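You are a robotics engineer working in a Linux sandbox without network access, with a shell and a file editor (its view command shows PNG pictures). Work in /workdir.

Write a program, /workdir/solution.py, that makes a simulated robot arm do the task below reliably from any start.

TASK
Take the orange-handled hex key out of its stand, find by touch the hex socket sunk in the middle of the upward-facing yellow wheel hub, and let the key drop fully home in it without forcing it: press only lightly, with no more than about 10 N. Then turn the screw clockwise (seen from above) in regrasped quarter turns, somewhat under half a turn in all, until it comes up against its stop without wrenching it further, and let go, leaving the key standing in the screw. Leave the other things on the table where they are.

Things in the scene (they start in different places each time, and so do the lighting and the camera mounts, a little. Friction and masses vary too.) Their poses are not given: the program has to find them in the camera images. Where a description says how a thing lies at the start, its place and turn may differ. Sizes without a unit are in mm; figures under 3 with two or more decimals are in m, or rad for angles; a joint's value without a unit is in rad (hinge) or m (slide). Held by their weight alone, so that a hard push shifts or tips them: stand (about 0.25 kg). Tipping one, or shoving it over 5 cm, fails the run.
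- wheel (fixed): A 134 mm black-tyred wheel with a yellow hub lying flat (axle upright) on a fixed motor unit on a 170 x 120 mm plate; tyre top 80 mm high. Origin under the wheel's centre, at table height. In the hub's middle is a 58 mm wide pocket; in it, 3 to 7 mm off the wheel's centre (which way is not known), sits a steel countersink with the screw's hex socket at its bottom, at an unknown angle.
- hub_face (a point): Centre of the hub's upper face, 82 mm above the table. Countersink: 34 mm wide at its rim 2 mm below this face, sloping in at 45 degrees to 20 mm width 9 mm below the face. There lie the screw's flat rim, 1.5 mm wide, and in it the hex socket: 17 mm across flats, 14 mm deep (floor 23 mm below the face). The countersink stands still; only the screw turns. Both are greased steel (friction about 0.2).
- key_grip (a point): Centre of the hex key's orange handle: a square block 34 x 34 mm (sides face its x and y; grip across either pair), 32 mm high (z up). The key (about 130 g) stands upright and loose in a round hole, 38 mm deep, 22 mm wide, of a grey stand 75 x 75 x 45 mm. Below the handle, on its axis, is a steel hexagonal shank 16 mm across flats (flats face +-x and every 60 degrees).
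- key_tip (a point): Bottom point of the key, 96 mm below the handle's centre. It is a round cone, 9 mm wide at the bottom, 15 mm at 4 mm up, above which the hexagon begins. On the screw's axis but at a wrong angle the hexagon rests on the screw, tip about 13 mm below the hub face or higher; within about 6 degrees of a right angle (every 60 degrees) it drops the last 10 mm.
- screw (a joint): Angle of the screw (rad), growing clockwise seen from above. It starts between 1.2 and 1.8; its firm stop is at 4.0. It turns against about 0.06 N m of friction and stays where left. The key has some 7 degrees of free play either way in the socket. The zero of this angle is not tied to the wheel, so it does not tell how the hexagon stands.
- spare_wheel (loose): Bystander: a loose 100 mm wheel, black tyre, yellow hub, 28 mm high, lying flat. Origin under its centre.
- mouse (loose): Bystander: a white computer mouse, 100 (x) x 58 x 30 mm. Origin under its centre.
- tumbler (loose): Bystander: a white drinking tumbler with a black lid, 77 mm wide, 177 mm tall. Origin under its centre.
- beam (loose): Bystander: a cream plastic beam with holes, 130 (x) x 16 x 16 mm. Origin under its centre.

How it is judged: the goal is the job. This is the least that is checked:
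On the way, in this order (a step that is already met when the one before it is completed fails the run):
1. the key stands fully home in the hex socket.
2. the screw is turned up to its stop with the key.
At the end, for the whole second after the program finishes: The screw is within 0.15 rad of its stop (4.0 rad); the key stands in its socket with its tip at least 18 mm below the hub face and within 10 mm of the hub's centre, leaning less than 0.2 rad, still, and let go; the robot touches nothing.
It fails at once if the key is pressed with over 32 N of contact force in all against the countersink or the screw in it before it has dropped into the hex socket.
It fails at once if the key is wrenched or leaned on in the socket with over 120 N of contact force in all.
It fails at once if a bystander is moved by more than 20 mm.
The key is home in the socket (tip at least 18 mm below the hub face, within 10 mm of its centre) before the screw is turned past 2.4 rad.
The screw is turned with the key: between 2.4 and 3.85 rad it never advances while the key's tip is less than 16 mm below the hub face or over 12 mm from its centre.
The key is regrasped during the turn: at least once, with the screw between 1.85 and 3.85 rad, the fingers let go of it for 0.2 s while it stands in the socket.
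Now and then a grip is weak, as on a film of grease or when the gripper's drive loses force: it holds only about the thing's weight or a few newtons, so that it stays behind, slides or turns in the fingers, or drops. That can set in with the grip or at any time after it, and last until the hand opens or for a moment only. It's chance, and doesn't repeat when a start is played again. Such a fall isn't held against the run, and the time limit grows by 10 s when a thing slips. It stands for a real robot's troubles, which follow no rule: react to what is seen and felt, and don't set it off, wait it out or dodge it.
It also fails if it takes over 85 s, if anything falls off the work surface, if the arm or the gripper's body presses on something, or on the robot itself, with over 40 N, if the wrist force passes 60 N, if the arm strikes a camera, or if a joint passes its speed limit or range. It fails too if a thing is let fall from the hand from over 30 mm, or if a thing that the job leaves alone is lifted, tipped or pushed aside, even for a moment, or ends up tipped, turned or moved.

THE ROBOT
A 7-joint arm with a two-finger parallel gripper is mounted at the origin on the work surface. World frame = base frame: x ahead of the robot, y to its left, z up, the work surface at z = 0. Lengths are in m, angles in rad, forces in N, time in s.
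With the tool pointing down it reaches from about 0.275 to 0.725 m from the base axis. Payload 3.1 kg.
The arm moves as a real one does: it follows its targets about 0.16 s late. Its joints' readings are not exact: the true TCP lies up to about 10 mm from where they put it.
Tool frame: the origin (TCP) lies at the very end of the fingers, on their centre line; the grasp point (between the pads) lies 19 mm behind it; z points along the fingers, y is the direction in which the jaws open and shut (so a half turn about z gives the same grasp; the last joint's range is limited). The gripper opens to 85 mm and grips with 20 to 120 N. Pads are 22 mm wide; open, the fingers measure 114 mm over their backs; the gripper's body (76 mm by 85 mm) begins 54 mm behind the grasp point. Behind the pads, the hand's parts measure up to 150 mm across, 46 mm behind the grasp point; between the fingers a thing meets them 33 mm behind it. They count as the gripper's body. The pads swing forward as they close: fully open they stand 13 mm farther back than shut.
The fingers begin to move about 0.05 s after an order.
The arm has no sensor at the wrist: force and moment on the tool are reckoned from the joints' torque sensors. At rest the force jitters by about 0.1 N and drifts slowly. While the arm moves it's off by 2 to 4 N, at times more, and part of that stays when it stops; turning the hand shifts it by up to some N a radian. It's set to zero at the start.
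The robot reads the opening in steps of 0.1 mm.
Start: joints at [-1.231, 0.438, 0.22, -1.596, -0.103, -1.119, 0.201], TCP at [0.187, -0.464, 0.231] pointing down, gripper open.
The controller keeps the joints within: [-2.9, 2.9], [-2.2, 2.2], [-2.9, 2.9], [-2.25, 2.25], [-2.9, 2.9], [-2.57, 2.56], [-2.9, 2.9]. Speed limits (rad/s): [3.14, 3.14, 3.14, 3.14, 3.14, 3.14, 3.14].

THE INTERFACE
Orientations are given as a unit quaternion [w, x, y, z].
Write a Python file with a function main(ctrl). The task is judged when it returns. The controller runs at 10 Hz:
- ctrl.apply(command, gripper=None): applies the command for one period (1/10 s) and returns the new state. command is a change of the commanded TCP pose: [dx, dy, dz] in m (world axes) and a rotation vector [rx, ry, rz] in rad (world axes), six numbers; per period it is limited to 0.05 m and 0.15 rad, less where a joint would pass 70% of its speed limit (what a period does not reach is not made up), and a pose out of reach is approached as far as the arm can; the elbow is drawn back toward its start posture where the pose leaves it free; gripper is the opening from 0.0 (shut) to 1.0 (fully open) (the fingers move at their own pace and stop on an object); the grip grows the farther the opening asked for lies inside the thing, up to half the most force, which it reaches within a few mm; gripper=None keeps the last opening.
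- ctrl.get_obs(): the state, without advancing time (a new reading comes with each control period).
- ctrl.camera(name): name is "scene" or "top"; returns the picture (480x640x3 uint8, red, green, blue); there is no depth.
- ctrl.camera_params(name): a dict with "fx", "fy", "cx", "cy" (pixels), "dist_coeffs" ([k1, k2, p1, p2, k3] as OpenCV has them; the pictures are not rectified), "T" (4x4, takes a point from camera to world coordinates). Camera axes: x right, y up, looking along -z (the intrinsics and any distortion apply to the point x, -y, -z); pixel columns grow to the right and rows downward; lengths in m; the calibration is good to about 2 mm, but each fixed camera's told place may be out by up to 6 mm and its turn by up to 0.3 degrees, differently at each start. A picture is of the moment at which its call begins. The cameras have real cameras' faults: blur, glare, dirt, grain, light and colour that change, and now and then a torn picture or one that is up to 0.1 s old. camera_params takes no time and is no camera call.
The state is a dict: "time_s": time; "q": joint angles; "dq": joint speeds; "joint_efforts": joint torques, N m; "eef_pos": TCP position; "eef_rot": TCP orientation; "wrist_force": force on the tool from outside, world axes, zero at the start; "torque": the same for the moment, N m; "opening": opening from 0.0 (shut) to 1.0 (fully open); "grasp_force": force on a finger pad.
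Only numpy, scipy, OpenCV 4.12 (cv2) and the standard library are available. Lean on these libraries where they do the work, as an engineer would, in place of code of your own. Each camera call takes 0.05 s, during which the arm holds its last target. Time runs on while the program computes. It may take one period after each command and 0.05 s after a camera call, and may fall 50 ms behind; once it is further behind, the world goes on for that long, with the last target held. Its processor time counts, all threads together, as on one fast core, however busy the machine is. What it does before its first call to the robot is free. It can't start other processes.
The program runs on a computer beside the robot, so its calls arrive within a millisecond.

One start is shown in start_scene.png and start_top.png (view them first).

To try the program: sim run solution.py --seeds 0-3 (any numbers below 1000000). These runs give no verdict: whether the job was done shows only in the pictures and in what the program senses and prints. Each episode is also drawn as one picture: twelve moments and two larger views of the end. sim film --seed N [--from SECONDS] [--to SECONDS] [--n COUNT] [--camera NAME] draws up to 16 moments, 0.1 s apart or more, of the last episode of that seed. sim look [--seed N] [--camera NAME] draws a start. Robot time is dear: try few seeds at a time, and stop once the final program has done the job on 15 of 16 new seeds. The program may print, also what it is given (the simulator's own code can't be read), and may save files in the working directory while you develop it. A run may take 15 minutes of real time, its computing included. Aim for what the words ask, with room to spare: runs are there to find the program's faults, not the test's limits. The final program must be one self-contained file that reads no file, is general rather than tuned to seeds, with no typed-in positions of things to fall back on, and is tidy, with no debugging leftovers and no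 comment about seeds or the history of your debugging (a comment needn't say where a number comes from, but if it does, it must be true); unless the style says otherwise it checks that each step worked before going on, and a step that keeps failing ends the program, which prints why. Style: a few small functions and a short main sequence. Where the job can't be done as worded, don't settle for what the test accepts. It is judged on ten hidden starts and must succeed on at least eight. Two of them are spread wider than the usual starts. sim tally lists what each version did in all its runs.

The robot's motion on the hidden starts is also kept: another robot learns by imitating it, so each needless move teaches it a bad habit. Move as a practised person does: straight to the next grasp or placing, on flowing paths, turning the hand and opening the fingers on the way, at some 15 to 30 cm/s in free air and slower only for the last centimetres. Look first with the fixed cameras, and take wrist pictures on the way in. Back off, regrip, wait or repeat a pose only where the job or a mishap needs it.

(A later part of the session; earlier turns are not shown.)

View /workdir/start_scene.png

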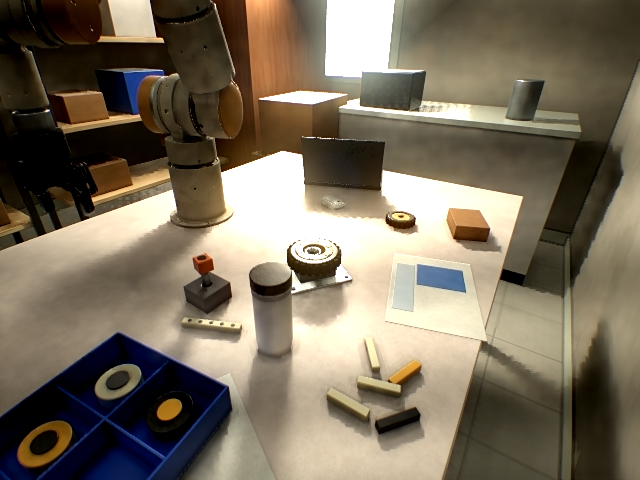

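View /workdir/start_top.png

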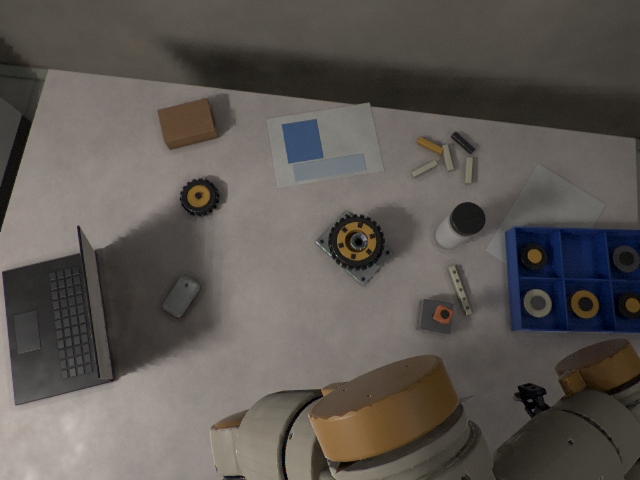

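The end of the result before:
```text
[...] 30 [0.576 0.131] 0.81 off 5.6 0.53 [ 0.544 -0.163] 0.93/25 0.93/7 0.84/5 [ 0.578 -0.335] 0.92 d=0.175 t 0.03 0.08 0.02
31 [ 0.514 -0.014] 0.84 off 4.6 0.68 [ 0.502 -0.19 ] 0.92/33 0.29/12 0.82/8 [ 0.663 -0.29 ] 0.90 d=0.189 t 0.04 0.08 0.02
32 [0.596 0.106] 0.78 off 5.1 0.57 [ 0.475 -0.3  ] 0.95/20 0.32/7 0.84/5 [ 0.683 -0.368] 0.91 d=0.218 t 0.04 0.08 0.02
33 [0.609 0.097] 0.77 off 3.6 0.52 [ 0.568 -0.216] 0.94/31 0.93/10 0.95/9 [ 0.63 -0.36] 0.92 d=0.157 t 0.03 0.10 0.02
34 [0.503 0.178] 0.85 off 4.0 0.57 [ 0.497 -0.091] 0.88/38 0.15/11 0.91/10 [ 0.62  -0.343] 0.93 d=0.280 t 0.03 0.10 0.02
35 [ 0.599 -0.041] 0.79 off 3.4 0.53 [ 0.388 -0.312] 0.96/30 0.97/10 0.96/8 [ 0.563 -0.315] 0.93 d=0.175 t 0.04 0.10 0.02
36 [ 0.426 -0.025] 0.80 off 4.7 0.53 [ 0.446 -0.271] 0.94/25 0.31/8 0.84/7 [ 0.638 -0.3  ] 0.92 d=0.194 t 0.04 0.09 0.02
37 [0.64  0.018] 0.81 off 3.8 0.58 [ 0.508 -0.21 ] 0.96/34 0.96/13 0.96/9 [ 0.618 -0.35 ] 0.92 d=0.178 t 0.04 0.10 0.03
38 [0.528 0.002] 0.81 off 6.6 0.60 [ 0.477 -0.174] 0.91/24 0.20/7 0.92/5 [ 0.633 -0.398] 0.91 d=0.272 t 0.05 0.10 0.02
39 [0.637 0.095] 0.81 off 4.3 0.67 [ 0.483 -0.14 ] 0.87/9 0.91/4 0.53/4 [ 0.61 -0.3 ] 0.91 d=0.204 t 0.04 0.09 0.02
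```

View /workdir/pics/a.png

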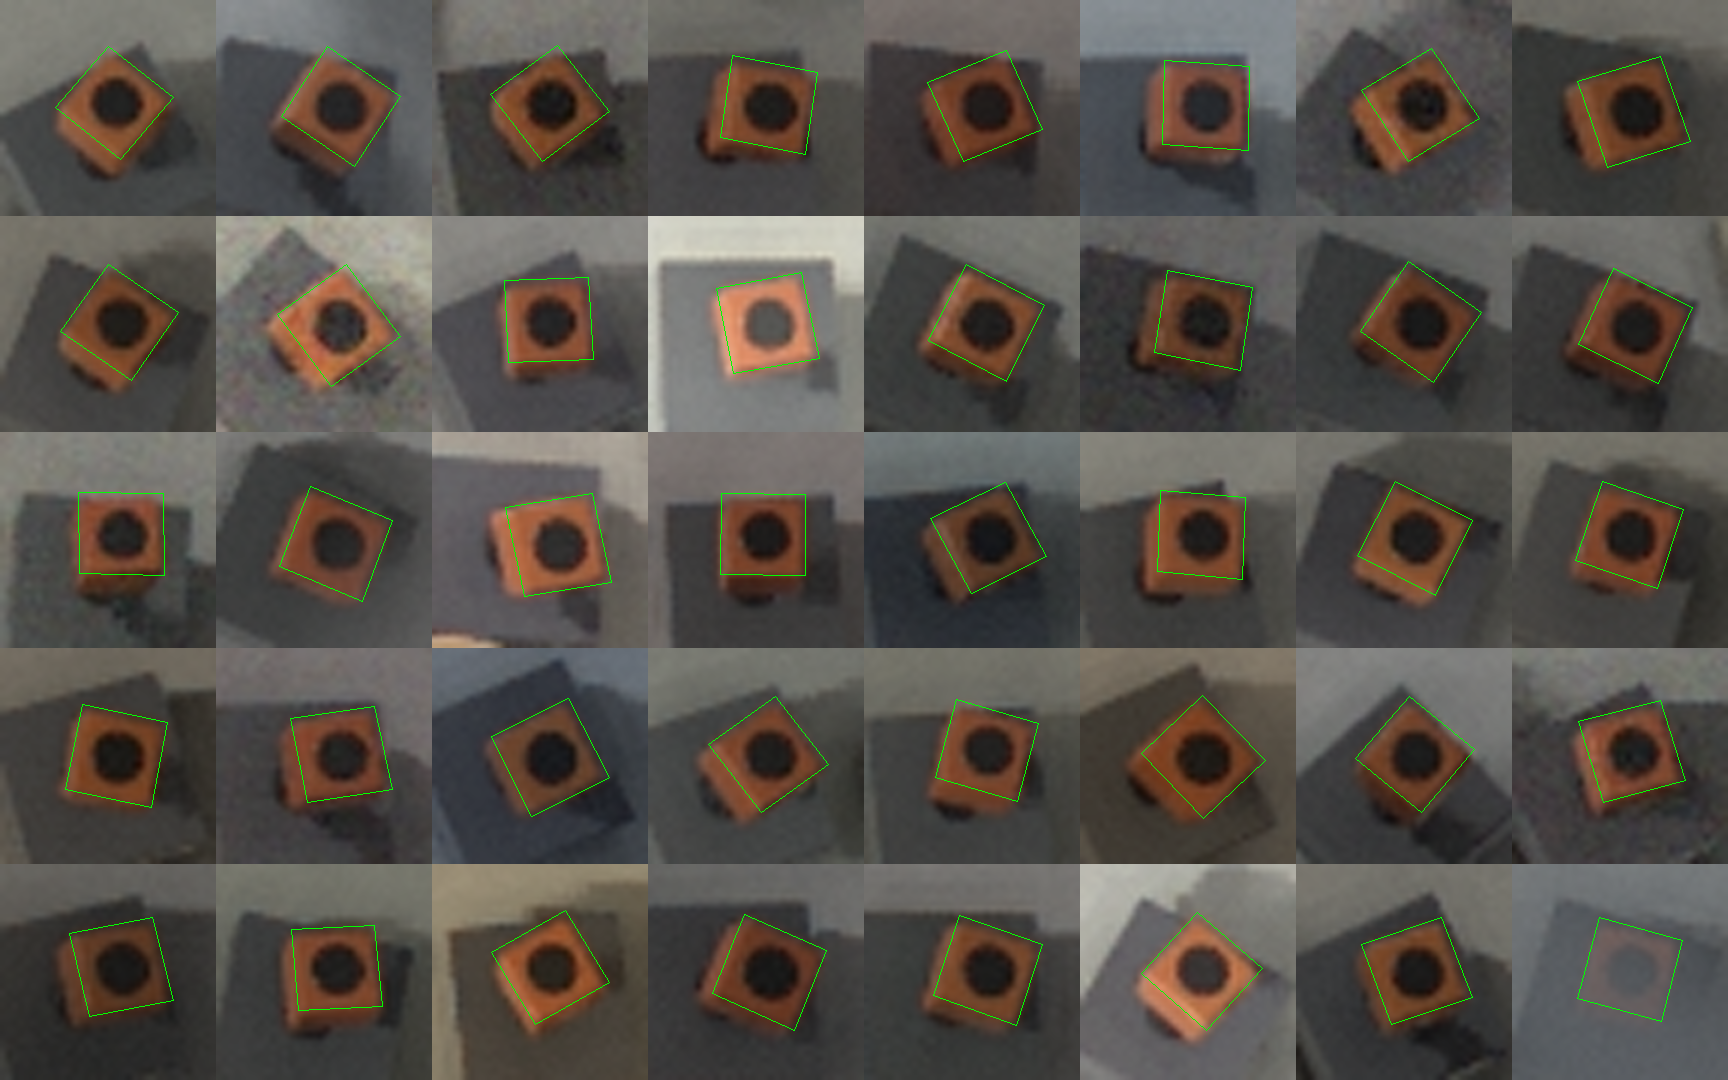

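```bash
cd /workdir; cat perc.py > ex1.py; cat >> ex1.py <<'E'

import pickle
def main(ctrl):
    log=[];pics={}
    def snap(tag):
        pics[tag]={n:ctrl.camera(n) for n in('top','scene')};pics[tag]['obs']=ctrl.get_obs()
    P={n:ctrl.camera_params(n) for n in('top','scene')}
    o=ctrl.get_obs()
    S=dict(p=o['eef_pos'].copy(),R=Rotation.from_quat(o['eef_rot'],scalar_first=True),tag='')
    log.append(dict(o,cp=S['p'].copy(),tag='0'))
    snap('start')
    v=View(pics['start']['top'],P['top'])
    hub,q,sink,q2=find_socket(v);k=find_key(v)[0]
    print(hub,sink,k)
    def RR(yaw): return Rotation.from_euler('z',yaw)*Rotation.from_euler('x',np.pi)
    def step(p,R,g=None):
        o=ctrl.apply(np.r_[p-S['p'],(R*S['R'].inv()).as_rotvec()],g);S['p']=np.array(p);S['R']=R
        log.append(dict(o,cp=S['p'].copy(),cR=R.as_quat(),tag=S['tag'],g=g));return o
    def move(p,yaw,T,g=None):
        p0=S['p'];R0=S['R'];rv=(RR(yaw)*R0.inv()).as_rotvec();n=int(T*10)
        for i in range(1,n+1):
            s=i/n;s=s*s*(3-2*s);o=step(p0+(np.array(p)-p0)*s,Rotation.from_rotvec(rv*s)*R0,g)
        return o
    def hold(n,g=None):
        for i in range(n):o=step(S['p'],S['R'],g)
        return o
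    m=S['R'].as_matrix();y0=np.arctan2(m[1,0],m[0,0]);print('yaw0',y0)
    yaw=k[1]+np.round((-0.6-k[1])/(np.pi/2))*np.pi/2
    S['tag']='go';move([*k[0],0.16],yaw,2.2);hold(5);snap('hover')
    S['tag']='down';move([*k[0],0.088],yaw,1.0);hold(5);snap('down')
    S['tag']='close'
    for g in np.r_[0.6,0.6,0.6,0.6,np.arange(0.58,0.3,-0.015)]:hold(1,g)
    hold(3);snap('closed')
    S['tag']='lift';move([*k[0],0.19],yaw,1.2);hold(5);snap('lift')
    S['tag']='carry';move([*sink,0.175],yaw,1.5);hold(5);snap('over')
    S['tag']='touch';f0=hold(1)['wrist_force']
    for i in range(80):
        o=step(S['p']-[0,0,0.0005],S['R'])
        if o['wrist_force'][2]-f0[2]>6:break
    hold(8);snap('touch')
    pickle.dump((log,pics,P,hub,sink,k),open('data/ex1.pkl','wb'))
E
sim run ex1.py --seeds 1; cat > pl.py <<'E'
import pickle,sys,numpy as np,cv2
from scipy.spatial.transform import Rotation as Ro
log,pics,*_=pickle.load(open('data/ex1.pkl','rb'))
np.set_printoptions(precision=2,suppress=True,linewidth=200,floatmode='fixed')
for o in log:
    e=(Ro.from_quat(o['eef_rot'],scalar_first=True)*Ro.from_quat(o['cR']).inv()).as_rotvec() if 'cR' in o else np.zeros(3)
    print('%.2f'%o['time_s'],o['tag'],o['cp']*1e3,(o['eef_pos']-o['cp'])*1e3,e*1e3,'F',o['wrist_force'],'T',o['torque'],'%.1f %.1f'%(o['opening']*85,o['grasp_force']),o.get('g') and round(o['g']*85,1))
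print(log[-1]['q'])
t=list(pics)[1:]
cv2.imwrite('pics/a.png',np.vstack([np.hstack([pics[k][c] for k in t[j*3:j*3+3]]) for j in (0,1) for c in('top','scene')])[...,::-1])
E
python3 pl.py
```

View /workdir/pics/a.png

```text
seed 1: ran (17.63 s, 0.13 s of it while the program computed)
  peaks (forces smoothed over 0.04 s; joint_speed as a share of its limit): {'wrist_N': 11.09, 'joint_speed': 0.29}
  printed:
    [0.6205 0.1265] [0.618  0.1285] (array([ 0.42803079, -0.29972579]), np.float64(0.9169421235818085), np.float64(0.9436861276626587), np.float32(28.69522))
    yaw0 -1.1860678027811693
seed 1 drawn, picture: /workdir/pics/film_3_1.png
1 run
0.00 0 [ 186.32 -459.73  225.77] [0.00 0.00 0.00] [0.00 0.00 0.00] F [0.00 0.00 0.00] T [ 0.01 -0.01  0.00] 85.0 0.0 None
0.33 go [ 187.78 -458.77  225.38] [-1.57 -1.05  0.46] [-0.11  0.09 -3.46] F [-0.01  0.68  0.19] T [0.02 0.00 0.02] 85.0 0.0 None
0.43 go [ 191.95 -456.00  224.24] [-5.66 -3.77  1.56] [  0.17   0.20 -12.43] F [-0.20  0.97 -0.04] T [ 0.02  0.01 -0.00] 85.0 0.0 None
0.53 go [ 198.58 -451.61  222.44] [-9.88 -8.04  4.10] [ -2.85  -1.16 -23.49] F [-0.97 -0.21  0.48] T [-0.06  0.06 -0.02] 85.0 0.0 None
0.63 go [ 207.39 -445.78  220.04] [-12.42 -11.32   6.92] [ -7.33  -3.58 -31.28] F [-0.03  0.56  0.27] T [-0.02  0.03  0.05] 85.0 0.0 None
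0.73 go [ 218.10 -438.69  217.12] [-14.56 -13.25   8.55] [ -9.03  -3.88 -35.32] F [-1.51  0.50 -0.36] T [ 0.04  0.07 -0.09] 85.0 0.0 None
0.83 go [ 230.45 -430.52  213.76] [-16.59 -15.04   9.72] [ -9.95  -4.38 -39.80] F [0.62 0.71 0.38] T [ 0.01 -0.01  0.09] 85.0 0.0 None
0.93 go [ 244.16 -421.44  210.03] [-18.54 -16.61  10.59] [-10.39  -4.73 -44.09] F [-0.86  0.99 -0.28] T [ 0.06  0.05 -0.01] 85.0 0.0 None
1.03 go [ 258.96 -411.64  206.01] [-20.22 -17.95  11.23] [-10.58  -5.16 -47.84] F [ 0.42 -0.02  1.38] T [-0.08 -0.00  0.07] 85.0 0.0 None
1.13 go [ 274.58 -401.30  201.76] [-21.59 -18.95  11.69] [-10.51  -5.50 -50.82] F [0.82 1.17 0.75] T [-0.03 -0.03  0.11] 85.0 0.0 None
1.23 go [ 290.74 -390.61  197.36] [-22.50 -19.78  12.60] [-11.28  -6.49 -53.02] F [ 0.09  1.56 -0.07] T [ 0.06 -0.01  0.07] 85.0 0.0 None
1.33 go [ 307.18 -379.73  192.89] [-22.96 -20.57  14.13] [-13.32  -8.28 -54.30] F [1.01 0.14 0.83] T [-0.06 -0.03  0.10] 85.0 0.0 None
1.43 go [ 323.61 -368.85  188.41] [-22.73 -21.25  16.00] [-16.07 -10.88 -54.62] F [0.60 2.05 0.23] T [0.07 0.01 0.08] 85.0 0.0 None
1.53 go [ 339.77 -358.15  184.02] [-22.52 -21.06  16.04] [-15.71 -11.55 -54.13] F [1.27 2.75 0.42] T [ 0.07 -0.04  0.20] 85.0 0.0 None
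1.63 go [ 355.39 -347.81  179.77] [-21.88 -20.56  15.79] [-15.10 -12.03 -52.64] F [0.76 1.80 0.51] T [ 0.03 -0.02  0.14] 85.0 0.0 None
1.73 go [ 370.19 -338.01  175.74] [-20.85 -19.77  15.46] [-14.61 -12.46 -50.23] F [1.05 2.47 0.80] T [ 0.03 -0.05  0.17] 85.0 0.0 None
1.83 go [ 383.90 -328.94  172.01] [-20.25 -17.99  14.39] [-12.97 -11.05 -46.56] F [0.54 1.46 0.54] T [ 0.06 -0.02  0.08] 85.0 0.0 None
1.93 go [ 396.25 -320.76  168.65] [-20.17 -15.48  11.80] [ -9.22  -6.98 -42.24] F [ 1.85  2.83 -0.41] T [ 0.11 -0.02  0.24] 85.0 0.0 None
2.03 go [ 406.97 -313.67  165.73] [-17.37 -14.59  10.54] [ -8.62  -7.63 -37.91] F [ 2.17  3.00 -0.02] T [ 0.10 -0.04  0.27] 85.0 0.0 None
2.13 go [ 415.77 -307.84  163.34] [-14.16 -13.28   9.64] [ -8.46  -8.60 -32.54] F [ 0.77  2.60 -0.13] T [ 0.11 -0.01  0.17] 85.0 0.0 None
2.23 go [ 422.40 -303.45  161.53] [-11.01 -11.30   8.59] [ -8.15  -8.81 -26.05] F [2.60 2.48 0.26] T [ 0.06 -0.09  0.28] 85.0 0.0 None
2.33 go [ 426.58 -300.69  160.40] [-7.44 -9.08  7.59] [ -8.16  -9.21 -18.56] F [ 1.70  2.60 -0.12] T [ 0.11 -0.05  0.23] 85.0 0.0 None
2.43 go [ 428.03 -299.73  160.00] [-3.43 -6.51  6.53] [ -8.22  -9.59 -10.08] F [1.20 3.28 0.18] T [ 0.09 -0.06  0.24] 85.0 0.0 None
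2.53 go [ 428.03 -299.73  160.00] [ 0.26 -3.92  5.74] [ -7.70 -10.47  -2.73] F [ 0.86  2.97 -0.45] T [ 0.13 -0.00  0.18] 85.0 0.0 None
2.63 go [ 428.03 -299.73  160.00] [ 1.82 -3.17  5.61] [ -8.51 -10.81  -0.24] F [ 1.52  3.58 -0.35] T [ 0.15 -0.03  0.25] 85.0 0.0 None
2.73 go [ 428.03 -299.73  160.00] [ 0.99 -4.64  5.81] [-11.04  -9.67   0.07] F [ 0.79  3.46 -0.80] T [0.17 0.04 0.25] 85.0 0.0 None
2.83 go [ 428.03 -299.73  160.00] [ 0.77 -4.97  5.84] [-11.42  -9.53  -0.05] F [ 1.06  3.65 -0.68] T [0.15 0.02 0.27] 85.0 0.0 None
2.93 go [ 428.03 -299.73  160.00] [ 0.94 -4.42  5.68] [-10.19  -9.98  -0.45] F [ 0.73  3.21 -0.35] T [0.13 0.02 0.22] 85.0 0.0 None
3.13 down [ 428.03 -299.73  157.98] [ 0.96 -4.13  7.53] [ -9.54 -10.04  -0.67] F [0.92 3.37 0.24] T [ 0.13 -0.01  0.25] 85.0 0.0 None
3.23 down [ 428.03 -299.73  152.51] [ 1.20 -4.23 11.86] [ -9.65 -10.72  -0.94] F [1.53 3.17 0.17] T [ 0.09 -0.03  0.27] 85.0 0.0 None
3.33 down [ 428.03 -299.73  144.45] [ 2.67 -5.05 16.77] [-10.88 -13.80  -1.61] F [0.32 3.26 0.55] T [0.08 0.02 0.20] 85.0 0.0 None
3.43 down [ 428.03 -299.73  134.66] [ 3.74 -5.13 20.24] [-10.48 -16.04  -1.97] F [2.22 3.06 1.19] T [ 0.04 -0.09  0.30] 85.0 0.0 None
3.53 down [ 428.03 -299.73  124.00] [ 2.38 -3.43 20.89] [ -6.67 -13.38  -1.67] F [ 2.72  3.85 -0.65] T [ 0.18 -0.03  0.39] 85.0 0.0 None
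3.63 down [ 428.03 -299.73  113.34] [ 1.63 -3.32 21.03] [ -6.74 -11.45  -1.55] F [ 1.92  2.33 -0.27] T [ 0.09 -0.02  0.25] 85.0 0.0 None
3.73 down [ 428.03 -299.73  103.55] [ 1.41 -3.55 20.38] [ -7.42 -10.80  -1.26] F [ 2.25  3.31 -0.34] T [ 0.13 -0.04  0.32] 85.0 0.0 None
3.83 down [ 428.03 -299.73   95.49] [ 1.10 -3.57 18.33] [ -7.55 -10.05  -1.11] F [ 1.42  3.21 -0.58] T [ 0.13 -0.02  0.27] 85.0 0.0 None
3.93 down [ 428.03 -299.73   90.02] [ 0.91 -3.55 15.09] [-7.62 -9.61 -0.96] F [2.74 3.23 0.90] T [ 0.02 -0.15  0.37] 85.0 0.0 None
4.03 down [ 428.03 -299.73   88.00] [ 0.79 -3.54 10.57] [-7.71 -9.33 -0.85] F [ 0.99  3.68 -0.42] T [ 0.12 -0.03  0.26] 85.0 0.0 None
4.13 down [ 428.03 -299.73   88.00] [ 0.75 -3.62  7.04] [-8.00 -9.31 -0.99] F [ 2.14  2.88 -0.70] T [ 0.13 -0.03  0.29] 85.0 0.0 None
4.23 down [ 428.03 -299.73   88.00] [ 0.73 -4.03  6.07] [-9.26 -9.45 -1.31] F [ 1.94  2.77 -0.38] T [ 0.12 -0.02  0.29] 85.0 0.0 None
4.33 down [ 428.03 -299.73   88.00] [ 0.37 -4.30  5.82] [-10.38  -8.77  -0.66] F [ 1.29  3.28 -0.12] T [ 0.11 -0.02  0.25] 85.0 0.0 None
4.43 down [ 428.03 -299.73   88.00] [-0.16 -4.37  5.59] [-10.83  -7.74   0.87] F [ 1.10  2.81 -0.73] T [0.15 0.02 0.22] 85.0 0.0 None
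4.53 down [ 428.03 -299.73   88.00] [-0.71 -3.54  5.07] [-8.97 -7.01  0.21] F [ 1.40  2.52 -0.83] T [0.15 0.01 0.21] 85.0 0.0 None
4.73 close [ 428.03 -299.73   88.00] [ 0.13 -3.64  5.25] [-8.77 -8.60 -0.34] F [ 1.48  3.00 -0.45] T [ 0.13 -0.00  0.26] 79.5 0.0 51.0
4.83 close [ 428.03 -299.73   88.00] [ 0.48 -3.75  5.37] [-8.80 -9.30 -0.57] F [1.63 3.24 0.33] T [ 0.09 -0.05  0.28] 65.9 0.0 51.0
4.93 close [ 428.03 -299.73   88.00] [ 0.65 -3.84  5.43] [-8.84 -9.70 -0.81] F [1.47 2.94 0.18] T [ 0.09 -0.04  0.26] 52.0 0.0 51.0
5.03 close [ 428.03 -299.73   88.00] [ 0.80 -3.85  5.43] [-8.87 -9.94 -0.81] F [1.67 2.78 0.43] T [ 0.06 -0.05  0.25] 51.0 0.0 51.0
5.13 close [ 428.03 -299.73   88.00] [ 0.90 -3.89  5.48] [ -8.91 -10.17  -0.87] F [1.80 3.03 0.61] T [ 0.06 -0.06  0.27] 49.4 0.0 49.3
5.23 close [ 428.03 -299.73   88.00] [ 0.97 -3.90  5.48] [ -8.92 -10.34  -0.93] F [1.68 3.32 0.79] T [ 0.07 -0.07  0.29] 48.0 0.0 48.0
5.33 close [ 428.03 -299.73   88.00] [ 1.01 -3.92  5.50] [ -8.94 -10.43  -0.91] F [1.60 3.40 0.71] T [ 0.06 -0.06  0.28] 46.8 0.0 46.7
5.43 close [ 428.03 -299.73   88.00] [ 1.06 -3.94  5.51] [ -8.98 -10.55  -0.94] F [1.67 3.06 1.01] T [ 0.04 -0.08  0.26] 45.5 0.0 45.5
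5.53 close [ 428.03 -299.73   88.00] [ 1.09 -3.96  5.51] [ -9.03 -10.64  -0.97] F [1.70 3.15 1.05] T [ 0.04 -0.07  0.27] 44.2 0.0 44.2
5.63 close [ 428.03 -299.73   88.00] [ 1.17 -3.97  5.52] [ -9.07 -10.80  -0.92] F [1.53 3.15 0.99] T [ 0.04 -0.06  0.25] 43.0 0.0 42.9
5.73 close [ 428.03 -299.73   88.00] [ 1.16 -3.98  5.52] [ -9.07 -10.82  -0.95] F [1.39 3.13 1.04] T [ 0.04 -0.07  0.26] 41.7 0.0 41.6
5.83 close [ 428.03 -299.73   88.00] [ 1.17 -3.98  5.51] [ -9.08 -10.85  -0.97] F [1.39 2.96 0.98] T [ 0.03 -0.07  0.26] 40.4 0.0 40.4
5.93 close [ 428.03 -299.73   88.00] [ 1.23 -3.97  5.52] [ -9.11 -10.95  -0.89] F [1.31 3.04 0.98] T [ 0.03 -0.07  0.24] 39.1 0.0 39.1
6.03 close [ 428.03 -299.73   88.00] [ 1.21 -4.00  5.51] [ -9.12 -10.98  -0.96] F [1.10 2.93 1.08] T [ 0.03 -0.07  0.23] 37.9 0.0 37.8
6.13 close [ 428.03 -299.73   88.00] [ 1.26 -4.02  5.52] [ -9.15 -11.11  -1.02] F [1.22 3.13 0.95] T [ 0.04 -0.07  0.22] 36.5 0.0 36.5
6.23 close [ 428.03 -299.73   88.00] [ 1.26 -4.03  5.52] [ -9.19 -11.11  -0.97] F [1.01 3.16 0.84] T [ 0.04 -0.05  0.22] 35.3 0.0 35.3
6.33 close [ 428.03 -299.73   88.00] [ 1.33 -4.11  5.60] [ -9.38 -11.28  -0.98] F [0.58 3.12 1.44] T [-0.01  0.00  0.21] 34.2 7.5 34.0
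6.43 close [ 428.03 -299.73   88.00] [ 1.43 -4.22  5.74] [ -9.62 -11.64  -1.06] F [1.12 3.41 0.18] T [ 0.08 -0.04  0.23] 33.4 35.1 32.7
6.53 close [ 428.03 -299.73   88.00] [ 1.43 -4.21  5.79] [ -9.64 -11.61  -0.99] F [1.10 3.51 3.34] T [0.14 0.03 0.26] 33.0 59.1 31.4
6.63 close [ 428.03 -299.73   88.00] [ 1.33 -4.14  5.77] [ -9.44 -11.15  -0.90] F [1.94 3.39 4.40] T [ 0.05 -0.11  0.31] 33.0 59.2 30.2
6.73 close [ 428.03 -299.73   88.00] [ 1.30 -4.11  5.74] [ -9.37 -11.01  -0.88] F [1.91 3.39 5.14] T [ 0.06 -0.14  0.31] 33.0 59.3 28.9
6.83 close [ 428.03 -299.73   88.00] [ 1.30 -4.07  5.73] [ -9.29 -10.98  -0.88] F [2.16 3.47 5.69] T [ 0.06 -0.18  0.30] 33.0 59.3 27.6
6.93 close [ 428.03 -299.73   88.00] [ 1.27 -4.08  5.73] [ -9.29 -10.92  -0.87] F [2.28 3.61 5.87] T [ 0.06 -0.21  0.33] 33.0 59.4 26.3
7.03 close [ 428.03 -299.73   88.00] [ 1.25 -4.08  5.73] [ -9.29 -10.89  -0.83] F [2.44 3.55 5.90] T [ 0.04 -0.21  0.31] 33.0 59.4 None
7.13 close [ 428.03 -299.73   88.00] [ 1.26 -4.07  5.72] [ -9.27 -10.89  -0.88] F [2.33 3.53 6.09] T [ 0.05 -0.21  0.32] 33.0 59.4 None
7.23 close [ 428.03 -299.73   88.00] [ 1.28 -4.07  5.72] [ -9.27 -10.92  -0.87] F [2.36 3.47 6.01] T [ 0.06 -0.21  0.31] 33.0 59.4 None
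7.43 lift [ 428.03 -299.73   90.01] [ 1.21 -4.01  3.73] [ -9.13 -10.73  -0.80] F [2.39 3.28 4.76] T [-0.01 -0.26  0.28] 33.0 59.3 None
7.53 lift [ 428.03 -299.73   95.56] [ 0.56 -3.52 -1.76] [-7.47 -8.55 -0.81] F [2.27 2.78 1.82] T [-0.07 -0.28  0.27] 33.0 59.0 None
7.63 lift [ 428.03 -299.73  103.94] [-1.62 -2.11 -9.22] [-3.29 -2.21 -1.15] F [ 3.43  2.65 -2.98] T [ 0.08 -0.16  0.36] 32.9 59.3 None
7.73 lift [ 428.03 -299.73  114.44] [ -1.88  -2.73 -11.85] [-5.36 -2.15 -1.38] F [ 2.36  2.98 -1.57] T [ 0.10 -0.04  0.33] 32.9 59.3 None
7.83 lift [ 428.03 -299.73  126.37] [ -0.19  -3.07 -12.40] [-8.35 -5.80  0.12] F [ 1.21  2.64 -2.02] T [0.12 0.02 0.25] 32.9 59.3 None
7.93 lift [ 428.03 -299.73  139.00] [  1.55  -1.96 -13.07] [-8.59 -8.29  3.00] F [ 1.97  2.30 -1.60] T [0.09 0.07 0.26] 32.9 59.3 None
8.03 lift [ 428.03 -299.73  151.63] [  1.55  -2.61 -13.23] [-9.01 -9.41  1.82] F [ 1.34  3.26 -0.92] T [ 0.09 -0.04  0.24] 32.9 59.5 None
8.13 lift [ 428.03 -299.73  163.56] [  1.24  -3.31 -12.53] [-9.39 -9.79  0.48] F [ 2.47  3.33 -1.22] T [ 0.10 -0.05  0.34] 32.9 59.5 None
8.23 lift [ 428.03 -299.73  174.06] [  1.26  -3.41 -10.83] [ -9.55 -10.15   0.22] F [ 1.37  3.95 -1.86] T [0.17 0.02 0.29] 32.9 59.5 None
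8.33 lift [ 428.03 -299.73  182.44] [ 1.29 -3.57 -8.15] [ -9.57 -10.51  -0.03] F [ 2.79  2.54 -1.25] T [ 0.11 -0.04  0.33] 32.9 59.5 None
8.43 lift [ 428.03 -299.73  187.99] [ 1.24 -3.80 -4.48] [ -9.54 -10.72  -0.46] F [ 1.71  3.06 -2.60] T [0.23 0.06 0.26] 32.9 59.5 None
8.53 lift [ 428.03 -299.73  190.00] [ 1.13 -3.97  0.20] [ -9.47 -10.78  -0.90] F [ 1.09  3.06 -1.27] T [0.14 0.01 0.23] 32.9 59.5 None
8.63 lift [ 428.03 -299.73  190.00] [ 1.04 -3.99  3.80] [ -9.27 -10.65  -1.05] F [ 1.25  3.36 -0.75] T [ 0.10 -0.03  0.27] 32.9 59.5 None
8.73 lift [ 428.03 -299.73  190.00] [ 0.78 -3.84  4.79] [-8.70 -9.85 -1.01] F [ 1.60  2.84 -1.53] T [0.13 0.00 0.25] 32.9 59.5 None
8.83 lift [ 428.03 -299.73  190.00] [ 0.60 -3.69  4.90] [-8.20 -9.22 -0.97] F [ 1.29  3.08 -1.36] T [0.11 0.00 0.24] 32.9 59.5 None
8.93 lift [ 428.03 -299.73  190.00] [ 0.65 -3.74  5.02] [-8.19 -9.31 -0.97] F [ 1.27  2.97 -1.40] T [ 0.10 -0.01  0.23] 32.9 59.5 None
9.03 lift [ 428.03 -299.73  190.00] [ 0.77 -3.75  5.10] [-8.16 -9.50 -0.95] F [ 1.44  2.96 -1.54] T [ 0.11 -0.00  0.24] 32.9 59.5 None
9.23 carry [ 430.45 -294.27  189.81] [-1.53 -9.27  5.64] [ -8.47 -10.07  -0.96] F [ 1.56  3.13 -1.36] T [ 0.10 -0.01  0.27] 32.9 59.5 None
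9.33 carry [ 437.26 -278.92  189.27] [ -7.81 -24.08   6.97] [ -9.74 -10.78  -7.62] F [ 0.17  1.87 -1.43] T [-0.05  0.13  0.27] 32.9 59.5 None
9.43 carry [ 447.79 -255.19  188.44] [-13.14 -37.00   8.16] [ -9.62 -10.16  -9.18] F [ 1.50  0.84 -0.76] T [-0.02  0.02  0.23] 32.9 59.5 None
9.53 carry [ 461.35 -224.61  187.37] [-18.27 -47.57   8.10] [-9.04 -8.89 -8.20] F [ 0.45  2.11 -1.41] T [0.02 0.03 0.21] 32.9 59.5 None
9.63 carry [ 477.28 -188.70  186.11] [-22.39 -57.14   8.60] [-8.63 -8.90 -9.80] F [-0.19  0.89 -1.18] T [-0.03  0.07  0.12] 32.9 59.5 None
9.73 carry [ 494.90 -148.99  184.72] [-24.72 -63.01   8.80] [ -5.52  -9.86 -10.79] F [ 1.32  2.01 -0.69] T [ 0.00 -0.04  0.24] 32.9 59.5 None
9.83 carry [ 513.53 -106.99  183.25] [-26.58 -67.51   9.97] [ -5.82 -11.24  -9.62] F [ 1.84  1.33 -1.33] T [ 0.03 -0.04  0.21] 32.9 59.5 None
9.93 carry [532.50 -64.23 181.75] [-27.20 -69.77  11.20] [ -7.00 -15.74  -7.54] F [ 1.81  2.05 -1.64] T [ 0.07 -0.04  0.20] 32.9 59.4 None
10.03 carry [551.13 -22.24 180.28] [-26.70 -69.80  11.59] [ -6.56 -16.47  -6.13] F [ 2.29  2.13 -1.07] T [ 0.06 -0.02  0.26] 32.9 59.4 None
10.13 carry [568.75  17.48 178.89] [-25.64 -67.29  11.38] [ -5.90 -15.81  -4.64] F [ 3.10  2.13 -0.92] T [ 0.07 -0.07  0.30] 32.9 59.4 None
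10.23 carry [584.68  53.39 177.63] [-23.73 -62.27  11.09] [ -5.30 -15.06  -3.09] F [ 1.69  3.00 -0.74] T [ 0.12 -0.04  0.24] 32.9 59.4 None
10.33 carry [598.24  83.96 176.56] [-20.82 -54.74  10.66] [ -4.70 -14.44  -1.61] F [ 2.23  3.36 -2.15] T [ 0.23 -0.02  0.27] 32.9 59.4 None
10.43 carry [608.77 107.69 175.73] [-16.97 -44.81  10.06] [ -4.05 -13.87  -0.45] F [ 2.28  3.98 -0.87] T [ 0.18 -0.09  0.29] 32.9 59.4 None
10.53 carry [615.58 123.04 175.19] [-12.18 -32.51   9.26] [ -3.36 -13.30   0.46] F [ 1.23  4.30 -2.11] T [ 0.26 -0.03  0.20] 32.9 59.4 None
10.63 carry [618.00 128.50 175.00] [ -6.35 -17.89   8.33] [ -2.56 -12.82   0.96] F [ 1.82  4.01 -1.08] T [ 0.20 -0.09  0.24] 32.9 59.4 None
10.73 carry [618.00 128.50 175.00] [-1.91 -7.14  7.61] [ -2.92 -12.35   0.63] F [ 2.89  3.41 -1.06] T [ 0.21 -0.10  0.28] 32.9 59.4 None
10.83 carry [618.00 128.50 175.00] [-0.19 -5.21  7.02] [ -6.14 -11.53  -1.33] F [ 2.75  2.97 -1.01] T [ 0.11 -0.07  0.32] 32.9 59.4 None
10.93 carry [618.00 128.50 175.00] [ 0.34 -5.15  6.59] [ -7.51 -10.73  -2.59] F [ 2.51  2.53 -1.39] T [ 0.13 -0.05  0.33] 32.9 59.4 None
11.03 carry [618.00 128.50 175.00] [ 0.65 -4.25  6.29] [ -7.22 -10.55  -1.91] F [ 2.74  3.26 -1.27] T [ 0.12 -0.06  0.35] 32.9 59.4 None
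11.13 carry [618.00 128.50 175.00] [ 0.78 -3.27  5.97] [ -6.92 -10.35  -0.83] F [ 2.40  2.90 -1.99] T [ 0.18 -0.02  0.32] 32.9 59.4 None
11.33 touch [618.00 128.50 175.00] [ 0.95 -3.62  5.67] [ -8.51 -10.36  -1.33] F [ 2.30  2.34 -1.26] T [ 0.10 -0.06  0.28] 32.9 59.4 None
11.43 touch [618.00 128.50 174.50] [ 1.02 -3.99  6.12] [ -9.32 -10.46  -1.84] F [ 2.37  2.46 -1.31] T [ 0.11 -0.04  0.30] 32.9 59.4 None
11.53 touch [618.00 128.50 174.00] [ 0.96 -4.33  6.39] [-10.31 -10.25  -1.24] F [ 2.82  2.17 -1.09] T [ 0.10 -0.07  0.30] 32.9 59.4 None
11.63 touch [618.00 128.50 173.50] [ 0.76 -4.75  6.46] [-11.43  -9.60  -0.76] F [ 2.40  2.60 -1.50] T [ 0.13 -0.05  0.29] 32.9 59.4 None
11.73 touch [618.00 128.50 173.00] [ 0.47 -5.07  6.47] [-12.33  -8.72  -0.42] F [ 2.61  2.32 -1.94] T [ 0.14 -0.03  0.31] 32.9 59.4 None
11.83 touch [618.00 128.50 172.50] [-0.11 -4.86  6.37] [-11.67  -7.14  -0.82] F [ 1.81  1.94 -1.47] T [ 0.10 -0.01  0.24] 32.9 59.4 None
11.93 touch [618.00 128.50 172.00] [ 0.42 -4.46  6.42] [-10.52  -8.61  -0.87] F [ 2.27  1.95 -1.53] T [ 0.12 -0.03  0.26] 32.9 59.4 None
12.03 touch [618.00 128.50 171.50] [ 0.64 -4.22  6.43] [-9.82 -9.22 -0.89] F [ 2.32  1.62 -1.40] T [ 0.10 -0.02  0.24] 32.9 59.4 None
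12.13 touch [618.00 128.50 171.00] [ 0.88 -4.09  6.48] [-9.33 -9.83 -1.06] F [ 2.13  1.78 -1.13] T [ 0.07 -0.05  0.23] 32.9 59.4 None
12.23 touch [618.00 128.50 170.50] [ 1.03 -3.98  6.49] [ -9.01 -10.20  -1.10] F [ 1.83  2.39 -0.97] T [ 0.08 -0.06  0.25] 32.9 59.4 None
12.33 touch [618.00 128.50 170.00] [ 1.19 -3.89  6.58] [ -8.72 -10.60  -1.21] F [ 2.03  1.92 -0.62] T [ 0.06 -0.07  0.25] 32.9 59.4 None
12.43 touch [618.00 128.50 169.50] [ 1.32 -3.83  6.63] [ -8.57 -10.87  -1.24] F [ 1.49  1.84 -0.21] T [ 0.01 -0.07  0.21] 32.9 59.4 None
12.53 touch [618.00 128.50 169.00] [ 1.45 -3.80  6.70] [ -8.43 -11.15  -1.33] F [1.59 2.46 0.02] T [-0.00 -0.09  0.24] 32.9 59.4 None
12.63 touch [618.00 128.50 168.50] [ 1.58 -3.75  6.78] [ -8.28 -11.44  -1.38] F [1.38 2.98 0.38] T [-0.00 -0.10  0.25] 32.9 59.4 None
12.73 touch [618.00 128.50 168.00] [ 1.68 -3.72  6.84] [ -8.17 -11.66  -1.43] F [1.22 3.02 0.51] T [-0.00 -0.10  0.24] 32.9 59.4 None
12.83 touch [618.00 128.50 167.50] [ 1.81 -3.69  6.92] [ -8.02 -11.90  -1.56] F [ 1.40  2.82 -0.06] T [ 0.02 -0.08  0.24] 32.9 59.4 None
12.93 touch [618.00 128.50 167.00] [ 1.75 -3.70  6.89] [ -8.08 -11.84  -1.46] F [ 1.61  3.21 -0.23] T [ 0.06 -0.07  0.26] 32.9 59.4 None
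13.03 touch [618.00 128.50 166.50] [ 1.24 -3.82  6.51] [ -8.50 -10.72  -1.23] F [1.77 2.24 0.00] T [ 0.01 -0.08  0.25] 32.9 59.4 None
13.13 touch [618.00 128.50 166.00] [ 1.10 -3.81  6.41] [ -8.58 -10.47  -1.07] F [ 1.77  2.32 -0.11] T [ 0.04 -0.09  0.25] 32.9 59.4 None
13.23 touch [618.00 128.50 165.50] [ 1.04 -3.82  6.39] [ -8.61 -10.37  -1.06] F [ 1.39  2.59 -0.20] T [ 0.03 -0.07  0.24] 32.9 59.4 None
13.33 touch [618.00 128.50 165.00] [ 0.97 -3.86  6.34] [ -8.71 -10.23  -0.99] F [ 2.00  2.92 -0.22] T [ 0.04 -0.11  0.28] 32.9 59.4 None
13.43 touch [618.00 128.50 164.50] [ 0.94 -3.87  6.32] [ -8.73 -10.16  -1.03] F [2.11 2.88 0.15] T [ 0.02 -0.10  0.29] 32.9 59.4 None
13.53 touch [618.00 128.50 164.00] [ 0.91 -3.87  6.30] [ -8.77 -10.11  -0.99] F [2.33 3.02 0.12] T [ 0.02 -0.10  0.32] 32.9 59.4 None
13.63 touch [618.00 128.50 163.50] [ 0.91 -3.85  6.29] [ -8.74 -10.10  -0.97] F [ 2.15  2.77 -0.43] T [ 0.06 -0.08  0.30] 32.9 59.4 None
13.73 touch [618.00 128.50 163.00] [ 0.89 -3.86  6.28] [ -8.74 -10.05  -1.00] F [ 2.10  3.39 -0.66] T [ 0.10 -0.07  0.32] 32.9 59.4 None
13.83 touch [618.00 128.50 162.50] [ 0.88 -3.89  6.27] [ -8.76 -10.03  -1.01] F [ 2.54  3.39 -1.18] T [ 0.12 -0.04  0.32] 32.9 59.4 None
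13.93 touch [618.00 128.50 162.00] [ 0.88 -3.88  6.29] [ -8.80 -10.03  -0.92] F [ 2.00  3.63 -1.71] T [ 0.14 -0.01  0.33] 32.9 59.4 None
14.03 touch [618.00 128.50 161.50] [ 0.87 -3.86  6.26] [ -8.75 -10.02  -0.98] F [ 2.00  3.59 -1.30] T [ 0.14 -0.05  0.30] 32.9 59.4 None
14.13 touch [618.00 128.50 161.00] [ 0.88 -3.87  6.25] [ -8.78 -10.00  -0.95] F [ 1.95  3.54 -1.17] T [ 0.12 -0.05  0.33] 32.9 59.4 None
14.23 touch [618.00 128.50 160.50] [ 0.87 -3.88  6.26] [ -8.78 -10.02  -0.97] F [ 2.41  3.75 -1.01] T [ 0.12 -0.06  0.36] 32.9 59.4 None
14.33 touch [618.00 128.50 160.00] [ 0.88 -3.88  6.27] [ -8.77 -10.03  -0.96] F [ 1.81  3.23 -0.93] T [ 0.11 -0.05  0.30] 32.9 59.4 None
14.43 touch [618.00 128.50 159.50] [ 0.87 -3.87  6.26] [ -8.77 -10.02  -0.95] F [ 1.49  3.38 -1.54] T [ 0.14 -0.03  0.28] 32.9 59.4 None
14.53 touch [618.00 128.50 159.00] [ 0.87 -3.88  6.27] [ -8.81 -10.02  -0.95] F [ 1.48  3.44 -1.39] T [ 0.14 -0.02  0.28] 32.9 59.4 None
14.63 touch [618.00 128.50 158.50] [ 0.87 -3.85  6.25] [ -8.75 -10.01  -0.97] F [ 1.76  3.68 -1.36] T [ 0.15 -0.02  0.32] 32.9 59.4 None
14.73 touch [618.00 128.50 158.00] [ 0.87 -3.88  6.28] [ -8.80 -10.03  -0.98] F [ 1.89  3.52 -0.98] T [ 0.10 -0.07  0.30] 32.9 59.4 None
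14.83 touch [618.00 128.50 157.50] [ 0.88 -3.86  6.28] [ -8.76 -10.04  -0.95] F [ 1.97  3.70 -1.11] T [ 0.13 -0.04  0.32] 32.9 59.4 None
14.93 touch [618.00 128.50 157.00] [ 0.87 -3.86  6.26] [ -8.76 -10.00  -0.97] F [ 1.20  3.97 -0.94] T [ 0.11 -0.05  0.28] 32.9 59.4 None
15.03 touch [618.00 128.50 156.50] [ 0.87 -3.86  6.27] [ -8.75 -10.03  -0.95] F [ 1.59  3.20 -0.98] T [ 0.10 -0.03  0.28] 32.9 59.4 None
15.13 touch [618.00 128.50 156.00] [ 0.93 -3.73  6.31] [ -8.52 -10.18  -0.89] F [1.35 3.03 0.25] T [ 0.19 -0.06  0.22] 32.9 59.5 None
15.23 touch [618.00 128.50 155.50] [ 1.01 -3.47  6.42] [ -8.18 -10.46  -0.69] F [1.33 3.84 0.37] T [0.41 0.00 0.25] 32.9 59.6 None
15.33 touch [618.00 128.50 155.00] [ 1.08 -3.32  6.51] [ -7.95 -10.71  -0.62] F [1.31 4.42 1.14] T [0.61 0.02 0.25] 32.9 59.8 None
15.43 touch [618.00 128.50 154.50] [ 1.15 -3.14  6.65] [ -7.76 -10.96  -0.47] F [1.24 5.29 4.79] T [0.78 0.08 0.29] 32.9 60.1 None
15.53 touch [618.00 128.50 154.50] [ 1.26 -3.19  6.57] [ -7.87 -11.33  -0.61] F [0.45 5.76 8.14] T [0.91 0.29 0.28] 32.9 60.4 None
15.63 touch [618.00 128.50 154.50] [ 1.34 -3.21  6.55] [ -7.99 -11.59  -0.60] F [-0.02  5.69  8.80] T [0.92 0.38 0.26] 32.9 60.5 None
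15.73 touch [618.00 128.50 154.50] [ 1.34 -3.21  6.55] [ -8.14 -11.67  -0.59] F [-0.14  5.96  9.17] T [0.95 0.40 0.25] 32.9 60.5 None
15.83 touch [618.00 128.50 154.50] [ 1.34 -3.24  6.52] [ -8.27 -11.70  -0.26] F [-0.31  6.08  9.37] T [1.00 0.41 0.25] 32.9 60.5 None
15.93 touch [618.00 128.50 154.50] [ 1.28 -3.14  6.51] [ -7.92 -11.60  -0.53] F [-0.43  5.91  9.61] T [0.93 0.38 0.22] 32.9 60.6 None
16.03 touch [618.00 128.50 154.50] [ 1.27 -3.18  6.51] [ -8.00 -11.61  -0.60] F [-0.67  5.83  9.78] T [0.93 0.34 0.23] 32.9 60.6 None
16.13 touch [618.00 128.50 154.50] [ 1.27 -3.16  6.51] [ -8.00 -11.66  -0.27] F [-0.39  5.85  9.94] T [0.93 0.34 0.22] 32.9 60.6 None
16.23 touch [618.00 128.50 154.50] [ 1.25 -3.16  6.49] [ -8.01 -11.64  -0.33] F [-0.34  5.85 10.20] T [0.95 0.29 0.21] 32.9 60.7 None
[ 0.10  0.77  0.36 -1.23 -0.28 -1.18  1.13]
```

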